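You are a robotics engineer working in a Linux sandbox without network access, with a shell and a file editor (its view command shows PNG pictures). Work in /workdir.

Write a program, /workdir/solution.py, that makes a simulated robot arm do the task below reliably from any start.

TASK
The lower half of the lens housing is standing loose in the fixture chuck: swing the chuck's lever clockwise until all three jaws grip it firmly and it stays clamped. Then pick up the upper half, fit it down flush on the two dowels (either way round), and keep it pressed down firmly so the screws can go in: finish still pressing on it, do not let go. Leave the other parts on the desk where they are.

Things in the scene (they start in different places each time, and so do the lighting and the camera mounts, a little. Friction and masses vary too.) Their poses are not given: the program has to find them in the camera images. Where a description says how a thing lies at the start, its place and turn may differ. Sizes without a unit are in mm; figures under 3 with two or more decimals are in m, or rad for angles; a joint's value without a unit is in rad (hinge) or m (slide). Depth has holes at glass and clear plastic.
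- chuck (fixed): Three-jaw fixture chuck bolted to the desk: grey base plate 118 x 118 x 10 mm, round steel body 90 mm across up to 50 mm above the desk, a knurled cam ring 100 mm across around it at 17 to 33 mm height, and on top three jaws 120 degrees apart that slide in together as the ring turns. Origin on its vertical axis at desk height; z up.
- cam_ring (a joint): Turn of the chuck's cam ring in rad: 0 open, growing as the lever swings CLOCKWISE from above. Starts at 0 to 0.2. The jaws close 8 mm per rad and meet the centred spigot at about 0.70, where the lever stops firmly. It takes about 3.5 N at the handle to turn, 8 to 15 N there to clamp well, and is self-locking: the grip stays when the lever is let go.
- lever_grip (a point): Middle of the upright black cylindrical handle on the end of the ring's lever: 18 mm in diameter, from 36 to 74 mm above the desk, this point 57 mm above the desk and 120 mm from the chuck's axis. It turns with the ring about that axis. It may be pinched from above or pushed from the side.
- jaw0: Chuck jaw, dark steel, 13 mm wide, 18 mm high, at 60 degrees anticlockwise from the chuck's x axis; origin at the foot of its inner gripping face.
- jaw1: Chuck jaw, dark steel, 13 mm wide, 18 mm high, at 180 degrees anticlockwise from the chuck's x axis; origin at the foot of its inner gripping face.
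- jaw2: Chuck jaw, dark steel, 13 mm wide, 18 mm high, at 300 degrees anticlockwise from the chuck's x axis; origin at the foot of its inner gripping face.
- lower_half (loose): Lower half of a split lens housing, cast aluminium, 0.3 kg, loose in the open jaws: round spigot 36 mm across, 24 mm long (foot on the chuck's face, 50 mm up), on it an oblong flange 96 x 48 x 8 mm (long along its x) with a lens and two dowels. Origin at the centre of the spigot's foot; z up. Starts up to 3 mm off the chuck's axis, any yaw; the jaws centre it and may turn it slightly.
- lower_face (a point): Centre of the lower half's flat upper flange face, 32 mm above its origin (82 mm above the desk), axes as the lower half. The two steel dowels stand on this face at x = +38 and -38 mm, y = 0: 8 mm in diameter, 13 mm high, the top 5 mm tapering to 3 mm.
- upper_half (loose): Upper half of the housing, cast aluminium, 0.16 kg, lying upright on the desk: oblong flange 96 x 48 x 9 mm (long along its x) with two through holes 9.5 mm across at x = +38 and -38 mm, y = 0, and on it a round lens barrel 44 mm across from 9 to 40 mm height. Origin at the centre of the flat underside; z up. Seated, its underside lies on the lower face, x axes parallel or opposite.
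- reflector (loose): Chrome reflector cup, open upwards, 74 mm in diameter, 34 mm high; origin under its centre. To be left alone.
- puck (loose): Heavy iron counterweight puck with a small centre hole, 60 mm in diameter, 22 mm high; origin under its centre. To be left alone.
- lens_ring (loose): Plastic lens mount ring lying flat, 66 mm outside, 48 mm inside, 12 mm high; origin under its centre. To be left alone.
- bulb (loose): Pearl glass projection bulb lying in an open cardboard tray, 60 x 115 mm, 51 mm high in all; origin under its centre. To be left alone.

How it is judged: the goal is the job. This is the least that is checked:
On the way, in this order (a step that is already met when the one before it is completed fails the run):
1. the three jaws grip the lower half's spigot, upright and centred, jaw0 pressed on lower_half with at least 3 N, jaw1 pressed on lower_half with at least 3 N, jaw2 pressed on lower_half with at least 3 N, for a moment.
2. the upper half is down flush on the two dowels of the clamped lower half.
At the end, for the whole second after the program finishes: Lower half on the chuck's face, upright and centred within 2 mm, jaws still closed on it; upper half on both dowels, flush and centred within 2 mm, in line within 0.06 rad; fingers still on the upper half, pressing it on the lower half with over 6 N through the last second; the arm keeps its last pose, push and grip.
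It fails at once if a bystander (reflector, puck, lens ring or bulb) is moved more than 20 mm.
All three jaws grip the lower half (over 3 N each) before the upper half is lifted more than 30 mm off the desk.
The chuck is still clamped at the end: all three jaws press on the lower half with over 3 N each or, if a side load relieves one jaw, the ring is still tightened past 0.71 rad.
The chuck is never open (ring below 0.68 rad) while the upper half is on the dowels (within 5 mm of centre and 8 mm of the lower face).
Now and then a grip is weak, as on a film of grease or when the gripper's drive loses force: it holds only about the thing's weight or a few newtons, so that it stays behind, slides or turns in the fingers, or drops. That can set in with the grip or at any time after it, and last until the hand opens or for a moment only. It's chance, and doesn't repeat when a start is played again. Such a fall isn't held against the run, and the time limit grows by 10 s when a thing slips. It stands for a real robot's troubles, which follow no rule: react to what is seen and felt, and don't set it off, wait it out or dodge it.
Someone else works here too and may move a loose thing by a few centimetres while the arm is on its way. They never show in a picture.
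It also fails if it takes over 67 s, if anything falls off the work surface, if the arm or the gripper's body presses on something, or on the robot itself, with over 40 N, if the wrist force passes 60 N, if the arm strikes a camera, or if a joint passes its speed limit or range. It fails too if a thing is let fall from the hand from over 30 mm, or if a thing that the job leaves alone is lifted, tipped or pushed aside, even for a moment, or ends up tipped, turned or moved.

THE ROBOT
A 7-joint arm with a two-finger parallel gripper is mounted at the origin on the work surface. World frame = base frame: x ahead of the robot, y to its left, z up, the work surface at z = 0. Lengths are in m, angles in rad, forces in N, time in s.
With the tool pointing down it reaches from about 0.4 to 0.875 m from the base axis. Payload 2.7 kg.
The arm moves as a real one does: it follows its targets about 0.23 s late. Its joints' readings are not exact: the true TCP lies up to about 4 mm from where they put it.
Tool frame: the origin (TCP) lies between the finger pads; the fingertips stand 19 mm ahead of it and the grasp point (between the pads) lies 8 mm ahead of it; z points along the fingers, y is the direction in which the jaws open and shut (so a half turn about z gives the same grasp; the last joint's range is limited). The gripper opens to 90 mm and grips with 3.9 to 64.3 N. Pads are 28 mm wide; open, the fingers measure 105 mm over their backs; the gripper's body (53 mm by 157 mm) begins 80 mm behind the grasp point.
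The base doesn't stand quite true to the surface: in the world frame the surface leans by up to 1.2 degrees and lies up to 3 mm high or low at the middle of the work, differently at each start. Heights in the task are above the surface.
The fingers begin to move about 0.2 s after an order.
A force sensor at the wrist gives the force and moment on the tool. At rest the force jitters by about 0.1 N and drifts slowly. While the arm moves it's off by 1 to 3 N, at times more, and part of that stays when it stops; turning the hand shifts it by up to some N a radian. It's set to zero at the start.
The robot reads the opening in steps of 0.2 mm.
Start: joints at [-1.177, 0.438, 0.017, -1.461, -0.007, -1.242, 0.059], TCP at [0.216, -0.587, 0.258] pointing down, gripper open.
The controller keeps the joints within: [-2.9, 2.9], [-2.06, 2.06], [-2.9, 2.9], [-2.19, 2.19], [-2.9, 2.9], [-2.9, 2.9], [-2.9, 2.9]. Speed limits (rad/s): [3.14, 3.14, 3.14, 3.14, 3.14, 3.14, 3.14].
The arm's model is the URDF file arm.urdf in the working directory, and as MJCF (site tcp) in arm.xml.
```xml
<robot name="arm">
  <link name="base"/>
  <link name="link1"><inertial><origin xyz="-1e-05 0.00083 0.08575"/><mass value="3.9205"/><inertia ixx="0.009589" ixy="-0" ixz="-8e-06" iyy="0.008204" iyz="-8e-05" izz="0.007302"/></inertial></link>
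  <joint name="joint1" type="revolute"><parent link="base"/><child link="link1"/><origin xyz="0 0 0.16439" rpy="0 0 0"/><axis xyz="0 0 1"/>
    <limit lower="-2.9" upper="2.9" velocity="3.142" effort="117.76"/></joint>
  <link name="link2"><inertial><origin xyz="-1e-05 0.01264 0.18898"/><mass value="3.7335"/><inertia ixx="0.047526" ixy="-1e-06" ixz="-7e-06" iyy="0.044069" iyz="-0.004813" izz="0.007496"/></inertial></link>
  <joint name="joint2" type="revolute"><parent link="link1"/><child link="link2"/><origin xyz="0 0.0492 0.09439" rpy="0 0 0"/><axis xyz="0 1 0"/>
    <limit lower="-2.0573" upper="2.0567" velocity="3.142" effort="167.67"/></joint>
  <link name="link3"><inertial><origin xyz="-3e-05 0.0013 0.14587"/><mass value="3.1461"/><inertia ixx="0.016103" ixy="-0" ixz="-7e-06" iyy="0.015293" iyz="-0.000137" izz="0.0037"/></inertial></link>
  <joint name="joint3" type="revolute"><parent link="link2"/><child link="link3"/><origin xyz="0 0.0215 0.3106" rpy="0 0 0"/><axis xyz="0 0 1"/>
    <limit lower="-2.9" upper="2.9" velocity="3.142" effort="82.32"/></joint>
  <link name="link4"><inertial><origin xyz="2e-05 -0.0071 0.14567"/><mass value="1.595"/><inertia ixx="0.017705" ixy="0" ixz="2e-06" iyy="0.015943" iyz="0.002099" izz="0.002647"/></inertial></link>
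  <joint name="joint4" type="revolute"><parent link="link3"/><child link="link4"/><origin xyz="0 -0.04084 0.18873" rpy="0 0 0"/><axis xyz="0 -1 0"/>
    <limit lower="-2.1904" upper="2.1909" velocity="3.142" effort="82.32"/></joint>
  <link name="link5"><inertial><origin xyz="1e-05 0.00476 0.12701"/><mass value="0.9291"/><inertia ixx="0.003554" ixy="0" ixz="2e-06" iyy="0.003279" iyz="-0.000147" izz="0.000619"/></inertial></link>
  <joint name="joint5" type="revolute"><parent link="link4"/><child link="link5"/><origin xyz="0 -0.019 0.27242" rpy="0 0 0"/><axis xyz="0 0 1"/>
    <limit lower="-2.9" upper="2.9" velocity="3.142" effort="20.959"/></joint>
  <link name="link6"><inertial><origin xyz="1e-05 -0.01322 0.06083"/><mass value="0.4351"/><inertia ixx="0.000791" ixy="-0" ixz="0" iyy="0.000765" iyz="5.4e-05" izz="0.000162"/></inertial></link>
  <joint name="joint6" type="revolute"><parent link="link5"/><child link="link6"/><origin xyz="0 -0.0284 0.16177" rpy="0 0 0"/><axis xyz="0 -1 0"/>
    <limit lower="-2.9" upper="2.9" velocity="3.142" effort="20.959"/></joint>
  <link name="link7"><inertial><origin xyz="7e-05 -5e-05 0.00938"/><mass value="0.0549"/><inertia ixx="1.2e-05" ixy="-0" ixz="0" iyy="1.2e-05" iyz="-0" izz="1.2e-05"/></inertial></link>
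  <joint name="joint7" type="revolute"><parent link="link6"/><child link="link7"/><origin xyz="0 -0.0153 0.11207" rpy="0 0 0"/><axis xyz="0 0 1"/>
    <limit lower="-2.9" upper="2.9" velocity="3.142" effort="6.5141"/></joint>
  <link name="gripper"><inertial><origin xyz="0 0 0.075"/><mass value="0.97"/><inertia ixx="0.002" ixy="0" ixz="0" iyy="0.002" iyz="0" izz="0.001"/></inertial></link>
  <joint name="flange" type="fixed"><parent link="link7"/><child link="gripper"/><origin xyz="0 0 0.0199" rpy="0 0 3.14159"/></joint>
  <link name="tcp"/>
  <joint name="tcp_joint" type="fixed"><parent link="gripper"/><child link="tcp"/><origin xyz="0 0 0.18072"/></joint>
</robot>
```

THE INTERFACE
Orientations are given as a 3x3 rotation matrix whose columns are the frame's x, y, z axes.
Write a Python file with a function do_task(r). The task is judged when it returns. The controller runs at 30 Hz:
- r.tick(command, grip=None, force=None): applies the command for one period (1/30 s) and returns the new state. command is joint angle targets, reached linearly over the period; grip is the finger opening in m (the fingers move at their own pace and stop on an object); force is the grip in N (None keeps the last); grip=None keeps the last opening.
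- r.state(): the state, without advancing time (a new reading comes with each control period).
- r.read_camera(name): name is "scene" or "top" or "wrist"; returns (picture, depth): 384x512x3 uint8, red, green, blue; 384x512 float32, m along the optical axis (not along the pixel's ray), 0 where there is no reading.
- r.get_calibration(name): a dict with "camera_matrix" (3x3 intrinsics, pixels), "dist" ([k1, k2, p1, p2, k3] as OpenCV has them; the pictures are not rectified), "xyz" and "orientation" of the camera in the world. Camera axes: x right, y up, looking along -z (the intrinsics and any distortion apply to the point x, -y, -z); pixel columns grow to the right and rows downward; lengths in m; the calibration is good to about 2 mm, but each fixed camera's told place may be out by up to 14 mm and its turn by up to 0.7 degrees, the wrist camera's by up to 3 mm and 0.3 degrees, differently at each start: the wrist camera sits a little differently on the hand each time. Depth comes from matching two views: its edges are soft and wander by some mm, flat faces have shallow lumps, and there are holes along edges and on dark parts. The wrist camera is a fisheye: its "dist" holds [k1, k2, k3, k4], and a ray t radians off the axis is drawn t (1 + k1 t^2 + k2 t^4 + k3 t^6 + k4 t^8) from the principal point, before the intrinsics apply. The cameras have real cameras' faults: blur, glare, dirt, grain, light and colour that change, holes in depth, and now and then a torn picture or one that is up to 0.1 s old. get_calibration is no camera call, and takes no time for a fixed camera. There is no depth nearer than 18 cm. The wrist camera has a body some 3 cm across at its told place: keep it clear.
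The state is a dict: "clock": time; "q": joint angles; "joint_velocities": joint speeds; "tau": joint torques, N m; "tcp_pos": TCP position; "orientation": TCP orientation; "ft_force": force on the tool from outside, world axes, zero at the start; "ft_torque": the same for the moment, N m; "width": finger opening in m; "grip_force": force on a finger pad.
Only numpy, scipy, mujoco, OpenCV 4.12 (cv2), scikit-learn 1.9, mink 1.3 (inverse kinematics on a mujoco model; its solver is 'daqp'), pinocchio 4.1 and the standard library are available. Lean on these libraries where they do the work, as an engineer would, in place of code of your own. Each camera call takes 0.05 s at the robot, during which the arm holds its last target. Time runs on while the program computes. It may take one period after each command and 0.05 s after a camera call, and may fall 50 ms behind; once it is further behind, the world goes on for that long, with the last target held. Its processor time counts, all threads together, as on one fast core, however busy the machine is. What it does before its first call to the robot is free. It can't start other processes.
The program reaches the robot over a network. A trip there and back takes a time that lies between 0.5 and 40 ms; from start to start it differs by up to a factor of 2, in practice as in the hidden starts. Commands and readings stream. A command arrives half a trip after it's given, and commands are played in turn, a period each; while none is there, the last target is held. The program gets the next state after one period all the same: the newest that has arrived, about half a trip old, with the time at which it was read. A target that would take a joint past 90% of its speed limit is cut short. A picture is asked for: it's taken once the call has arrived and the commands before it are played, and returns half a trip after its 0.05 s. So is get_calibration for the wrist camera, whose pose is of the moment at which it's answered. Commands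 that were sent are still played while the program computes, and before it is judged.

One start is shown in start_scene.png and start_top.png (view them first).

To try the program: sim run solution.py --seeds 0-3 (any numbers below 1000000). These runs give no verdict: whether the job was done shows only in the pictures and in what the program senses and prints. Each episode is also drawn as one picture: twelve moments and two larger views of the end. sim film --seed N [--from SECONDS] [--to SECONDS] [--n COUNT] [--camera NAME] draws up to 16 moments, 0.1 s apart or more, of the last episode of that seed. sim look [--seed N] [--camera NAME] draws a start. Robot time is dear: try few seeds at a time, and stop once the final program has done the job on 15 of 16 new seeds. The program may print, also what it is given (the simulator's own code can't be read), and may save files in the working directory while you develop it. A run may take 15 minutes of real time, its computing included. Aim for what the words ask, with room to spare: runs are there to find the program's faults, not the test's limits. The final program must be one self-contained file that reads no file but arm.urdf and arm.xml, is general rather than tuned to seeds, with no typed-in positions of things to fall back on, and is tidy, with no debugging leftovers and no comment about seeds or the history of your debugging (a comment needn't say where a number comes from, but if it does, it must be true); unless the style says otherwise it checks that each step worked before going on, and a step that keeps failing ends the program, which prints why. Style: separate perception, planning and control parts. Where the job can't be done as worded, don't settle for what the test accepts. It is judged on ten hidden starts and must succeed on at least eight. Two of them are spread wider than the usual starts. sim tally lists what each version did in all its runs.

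```bash
cd /workdir; ls -la; cat arm.xml; sim --help; nproc; python --version
```

View /workdir/start_scene.png

View /workdir/start_top.png

```text
total 452
drwxr-xr-x  3 agent agent   4096 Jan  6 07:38 .
drwxr-xr-x 23 root  root    4096 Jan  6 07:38 ..
-rw-r--r--  1 agent agent   3460 Jan  1  1970 arm.urdf
-rw-r--r--  1 agent agent   2395 Jan  1  1970 arm.xml
drwxr-xr-x  2 agent agent   4096 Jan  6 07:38 pics
-rw-r--r--  1 agent agent 211256 Jan  1  1970 start_scene.png
-rw-r--r--  1 agent agent 227837 Jan  1  1970 start_top.png
<mujoco model="arm">
  <compiler angle="radian" eulerseq="XYZ"/>
  <worldbody>
    <body name="link1" pos="0 0 0.16439" euler="0 0 0">
      <joint name="joint1" axis="0 0 1" range="-2.9 2.9" armature="2.75"/>
      <inertial pos="-1e-05 0.00083 0.08575" mass="3.9205" fullinertia="0.009589 0.008204 0.007302 -0 -8e-06 -8e-05"/>
      <body name="link2" pos="0 0.0492 0.09439" euler="0 0 0">
        <joint name="joint2" axis="0 1 0" range="-2.0573 2.0567" armature="4.54"/>
        <inertial pos="-1e-05 0.01264 0.18898" mass="3.7335" fullinertia="0.047526 0.044069 0.007496 -1e-06 -7e-06 -0.004813"/>
        <body name="link3" pos="0 0.0215 0.3106" euler="0 0 0">
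          <joint name="joint3" axis="0 0 1" range="-2.9 2.9" armature="1.65"/>
          <inertial pos="-3e-05 0.0013 0.14587" mass="3.1461" fullinertia="0.016103 0.015293 0.0037 -0 -7e-06 -0.000137"/>
          <body name="link4" pos="0 -0.04084 0.18873" euler="0 0 0">
            <joint name="joint4" axis="0 -1 0" range="-2.1904 2.1909" armature="1.59"/>
            <inertial pos="2e-05 -0.0071 0.14567" mass="1.595" fullinertia="0.017705 0.015943 0.002647 0 2e-06 0.002099"/>
            <body name="link5" pos="0 -0.019 0.27242" euler="0 0 0">
              <joint name="joint5" axis="0 0 1" range="-2.9 2.9" armature="0.126"/>
              <inertial pos="1e-05 0.00476 0.12701" mass="0.9291" fullinertia="0.003554 0.003279 0.000619 0 2e-06 -0.000147"/>
              <body name="link6" pos="0 -0.0284 0.16177" euler="0 0 0">
                <joint name="joint6" axis="0 -1 0" range="-2.9 2.9" armature="0.124"/>
                <inertial pos="1e-05 -0.01322 0.06083" mass="0.4351" fullinertia="0.000791 0.000765 0.000162 -0 0 5.4e-05"/>
                <body name="link7" pos="0 -0.0153 0.11207" euler="0 0 0">
                  <joint name="joint7" axis="0 0 1" range="-2.9 2.9" armature="0.0128"/>
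                  <inertial pos="7e-05 -5e-05 0.00938" mass="0.0549" fullinertia="1.2e-05 1.2e-05 1.2e-05 -0 0 -0"/>
                  <body name="gripper" pos="0 0 0.0199" euler="0 0 3.14159">
                    <inertial pos="0 0 0.075" mass="0.97" diaginertia="0.002 0.002 0.001"/>
                    <site name="tcp" pos="0 0 0.18072"/>
                  </body>
                </body>
              </body>
            </body>
          </body>
        </body>
      </body>
    </body>
  </worldbody>
</mujoco>usage: sim [-h] {run,look,film,tally} ...

positional arguments:
  {run,look,film,tally}

options:
  -h, --help            show this help message and exit
4
Python 3.13.15
```

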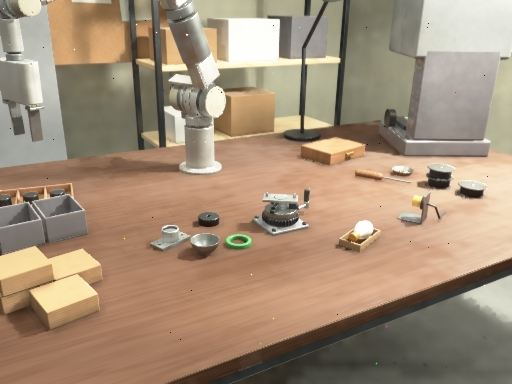

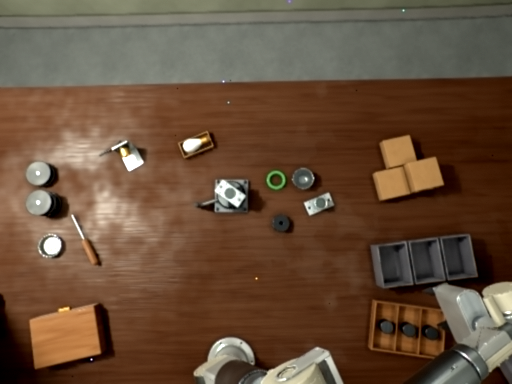

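```bash
cd /workdir; for c in run look film tally; do sim $c --help; done; ls pics; for s in 1 2 3 4 5 6; do sim look --seed $s --camera top; done; sim look --seed 1 --camera wrist; ls pics
```

```text
usage: sim run [-h] [--seeds SEEDS] [--film] program

positional arguments:
  program

options:
  -h, --help     show this help message and exit
  --seeds SEEDS
  --film
usage: sim look [-h] [--seed SEED] [--camera CAMERA]

options:
  -h, --help       show this help message and exit
  --seed SEED
  --camera CAMERA
usage: sim film [-h] [--seed SEED] [--from START] [--to STOP] [--n N]
                [--camera CAMERA]

options:
  -h, --help       show this help message and exit
  --seed SEED
  --from START
  --to STOP
  --n N
  --camera CAMERA
usage: sim tally [-h] [program]

positional arguments:
  program

options:
  -h, --help  show this help message and exit
picture: /workdir/pics/look_1.png
picture: /workdir/pics/look_2.png
picture: /workdir/pics/look_3.png
picture: /workdir/pics/look_4.png
picture: /workdir/pics/look_5.png
picture: /workdir/pics/look_6.png
picture: /workdir/pics/look_7.png
look_1.png
look_2.png
look_3.png
look_4.png
look_5.png
look_6.png
look_7.png
```

```bash
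cd /workdir; python -c "
import cv2,numpy as np
im=[cv2.imread(f'pics/look_{i}.png') for i in range(1,8)]
print([i.shape for i in im])
cv2.imwrite('m.png',np.vstack([np.hstack(im[0:3]),np.hstack(im[3:6])]))"
```

View /workdir/m.png

View /workdir/pics/look_7.png

```text
[(384, 512, 3), (384, 512, 3), (384, 512, 3), (384, 512, 3), (384, 512, 3), (384, 512, 3), (384, 512, 3)]
```

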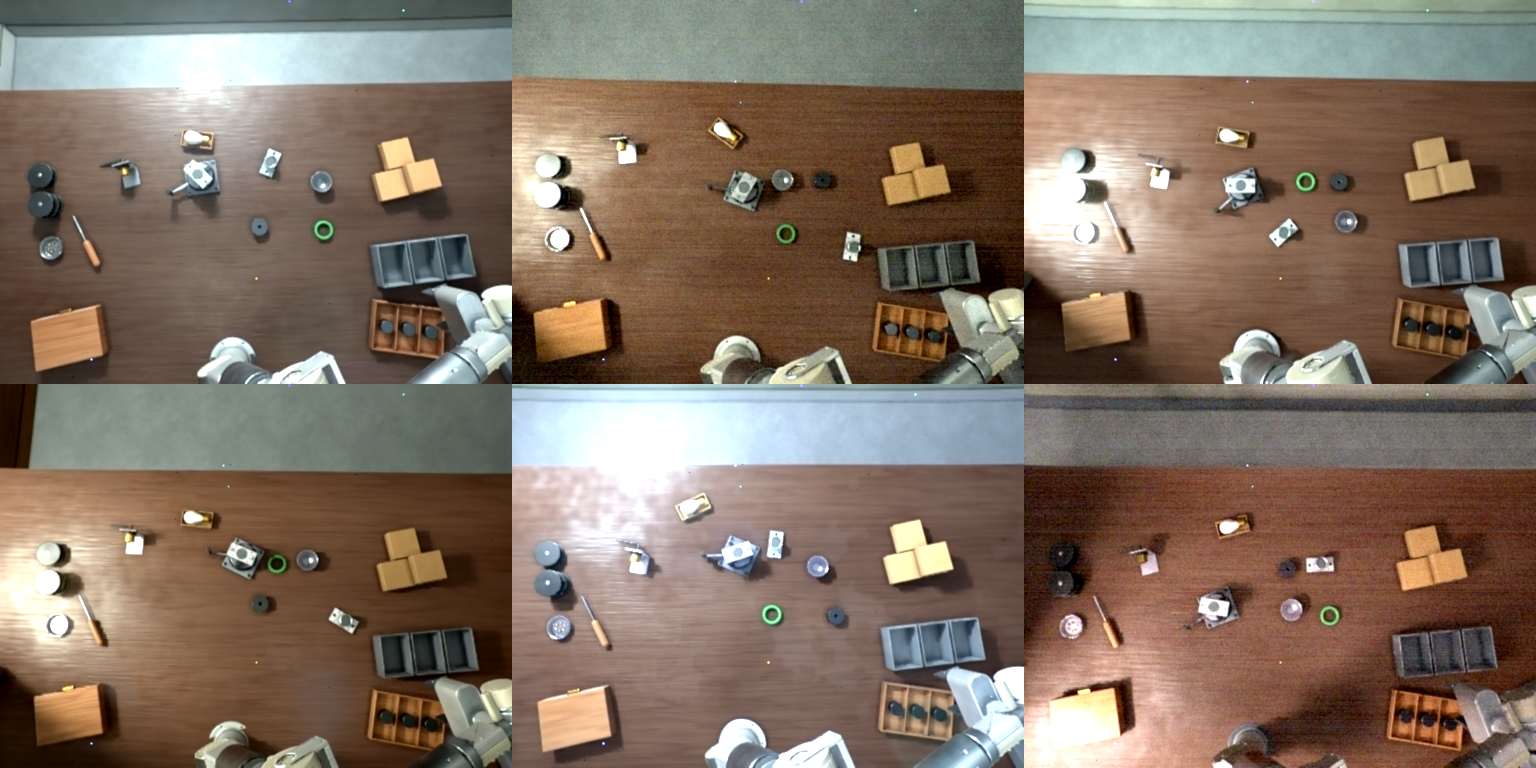

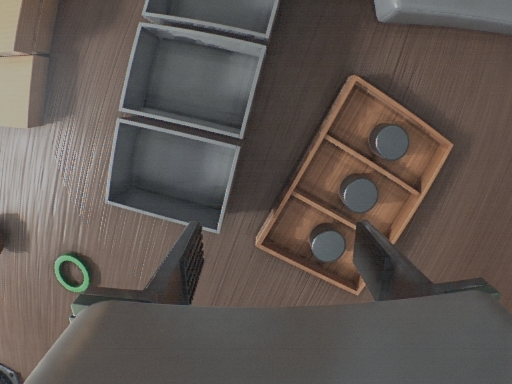

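```bash
cd /workdir; mkdir -p d; cat > grab.py <<'E'
import numpy as np, pickle, time, os
def do_task(r):
    out={}
    s=r.state(); out['s']=s
    for c in ['top','scene','wrist']:
        out[c]=(r.get_calibration(c),[r.read_camera(c) for _ in range(3)])
        print(c,out[c][0])
    print(s, r.state()['clock'], os.getcwd())
    pickle.dump(out,open(f'd/g_{time.time():.0f}_{os.getpid()}.pkl','wb'))
E
time sim run grab.py --seeds 1-2; ls d pics
```

```text
seed 1: ran (2.13 s)
  peaks (forces smoothed over 0.04 s; joint_speed as a share of its limit): {'wrist_N': 0.02, 'joint_speed': 0.0}
  printed:
    top {'camera_matrix': array([[340.928,   0.   , 255.5  ],
           [  0.   , 340.928, 191.5  ],
           [  0.   ,   0.   ,   1.   ]]), 'dist': array([-0.05,  0.06,  0.  ,  0.  ,  0.  ]), 'xyz': array([ 0.42250528, -0.07766076,  1.22799857]), 'orientation': array([[-0.01985747,  0.9919998 , -0.12466785],
           [-0.9997756 , -0.02062201, -0.00484504],
           [-0.00737718,  0.12454366,  0.9921867 ]])}
    scene {'camera_matrix': array([[484.64,   0.  , 251.66],
           [  0.  , 484.64, 201.02],
           [  0.  ,   0.  ,   1.  ]]), 'dist': array([0.0078, 0.    , 0.    , 0.    , 0.    ]), 'xyz': array([ 1.60381193, -0.71400543,  0.54383651]), 'orientation': array([[ 0.52385424, -0.31434374,  0.79168475],
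           [ 0.85180408,  0.19052649, -0.48798511],
           [ 0.00255815,  0.92999337,  0.36756739]])}
    wrist {'camera_matrix': array([[335.44,   0.  , 255.5 ],
           [  0.  , 335.2 , 191.5 ],
           [  0.  ,   0.  ,   1.  ]]), 'dist': array([-0.012,  0.   ,  0.   ,  0.   ]), 'xyz': array([ 0.25916427, -0.65392413,  0.41517956]), 'orientation': array([[-9.38303857e-01,  3.33889255e-01,  9.00213153e-02],
           [-3.45811652e-01, -9.05639827e-01, -2.45419650e-01],
           [-4.16095791e-04, -2.61408624e-01,  9.65228138e-01]])}
    {'clock': 0.0, 'q': array([-1.17691836,  0.43928584,  0.01654775, -1.46226181, -0.00728118,
           -1.24180033,  0.05849713]), 'joint_velocities': array([-0.00093199,  0.00016507,  0.00144686,  0.000557  ,  0.00035604,
            0.0016047 ,  0.00069265]), 'tau': array([ 4.30675010e-01, -2.82922885e+01, -8.10778559e-01,  1.14625830e+01,
           -4.95050474e-01,  1.46612541e-02,  6.18411303e-03]), 'tcp_pos': array([ 0.21582634, -0.58614197,  0.25660449]), 'orientation': array([[ 3.45453105e-01, -9.38435859e-01, -5.39038929e-04],
           [-9.38434474e-01, -3.45453522e-01,  1.61315069e-03],
           [-1.70005135e-03, -5.14152008e-05, -9.99998554e-01]]), 'ft_force': array([0., 0., 0.]), 'ft_torque': array([ 0.0055161 , -0.01262058,  0.00373393]), 'grip_force': 0.0, 'width': 0.08959} 0.8167 /workdir
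seed 2: ran (2.1 s)
  peaks (forces smoothed over 0.04 s; joint_speed as a share of its limit): {'wrist_N': 0.02, 'joint_speed': 0.0}
  printed:
    top {'camera_matrix': array([[340.928,   0.   , 255.5  ],
           [  0.   , 340.928, 191.5  ],
           [  0.   ,   0.   ,   1.   ]]), 'dist': array([-0.05,  0.06,  0.  ,  0.  ,  0.  ]), 'xyz': array([ 0.41626627, -0.08307237,  1.23881081]), 'orientation': array([[ 0.01313363,  0.98959347, -0.14329086],
           [-0.99985306,  0.01457611,  0.00902167],
           [ 0.0110164 ,  0.14315132,  0.9896395 ]])}
    scene {'camera_matrix': array([[484.64,   0.  , 251.66],
           [  0.  , 484.64, 201.02],
           [  0.  ,   0.  ,   1.  ]]), 'dist': array([0.0078, 0.    , 0.    , 0.    , 0.    ]), 'xyz': array([ 1.60311746, -0.69100008,  0.57891843]), 'orientation': array([[ 0.50429962, -0.33988734,  0.79382523],
           [ 0.8635218 ,  0.20217853, -0.46201075],
           [-0.00346281,  0.91847724,  0.39545868]])}
    wrist {'camera_matrix': array([[335.44,   0.  , 255.5 ],
           [  0.  , 335.2 , 191.5 ],
           [  0.  ,   0.  ,   1.  ]]), 'dist': array([-0.012,  0.   ,  0.   ,  0.   ]), 'xyz': array([ 0.25920059, -0.65389862,  0.4152129 ]), 'orientation': array([[-9.38288710e-01,  3.33937673e-01,  8.99995966e-02],
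           [-3.45852723e-01, -9.05633611e-01, -2.45384712e-01],
           [-4.36539928e-04, -2.61368310e-01,  9.65239046e-01]])}
    {'clock': 0.0, 'q': array([-1.17687729,  0.43924831,  0.01656932, -1.46224702, -0.00727628,
           -1.24179866,  0.05850194]), 'joint_velocities': array([ 6.28422292e-04,  5.60169609e-04,  7.98825300e-04, -1.20665962e-03,
            5.65909657e-05,  1.77550468e-03,  3.28458335e-04]), 'tau': array([-2.98112322e-01, -3.60851652e+01, -1.12361986e+00,  1.54483007e+01,
           -5.51927949e-01,  2.75807754e-02, -1.14210101e-03]), 'tcp_pos': array([ 0.21586656, -0.58613624,  0.25663289]), 'orientation': array([[ 3.45503905e-01, -9.38417176e-01, -5.05463893e-04],
           [-9.38415867e-01, -3.45504268e-01,  1.56872608e-03],
           [-1.64675943e-03, -6.76656513e-05, -9.99998642e-01]]), 'ft_force': array([0., 0., 0.]), 'ft_torque': array([ 0.00138921,  0.0072476 , -0.00394731]), 'grip_force': 0.0, 'width': 0.08959} 0.7833 /workdir
2 run
d:
g_1799221185_1352.pkl
g_1799221186_1353.pkl

pics:
look_1.png
look_2.png
look_3.png
look_4.png
look_5.png
look_6.png
look_7.png

real	0m5.756s
user	0m0.041s
sys	0m0.004s
```

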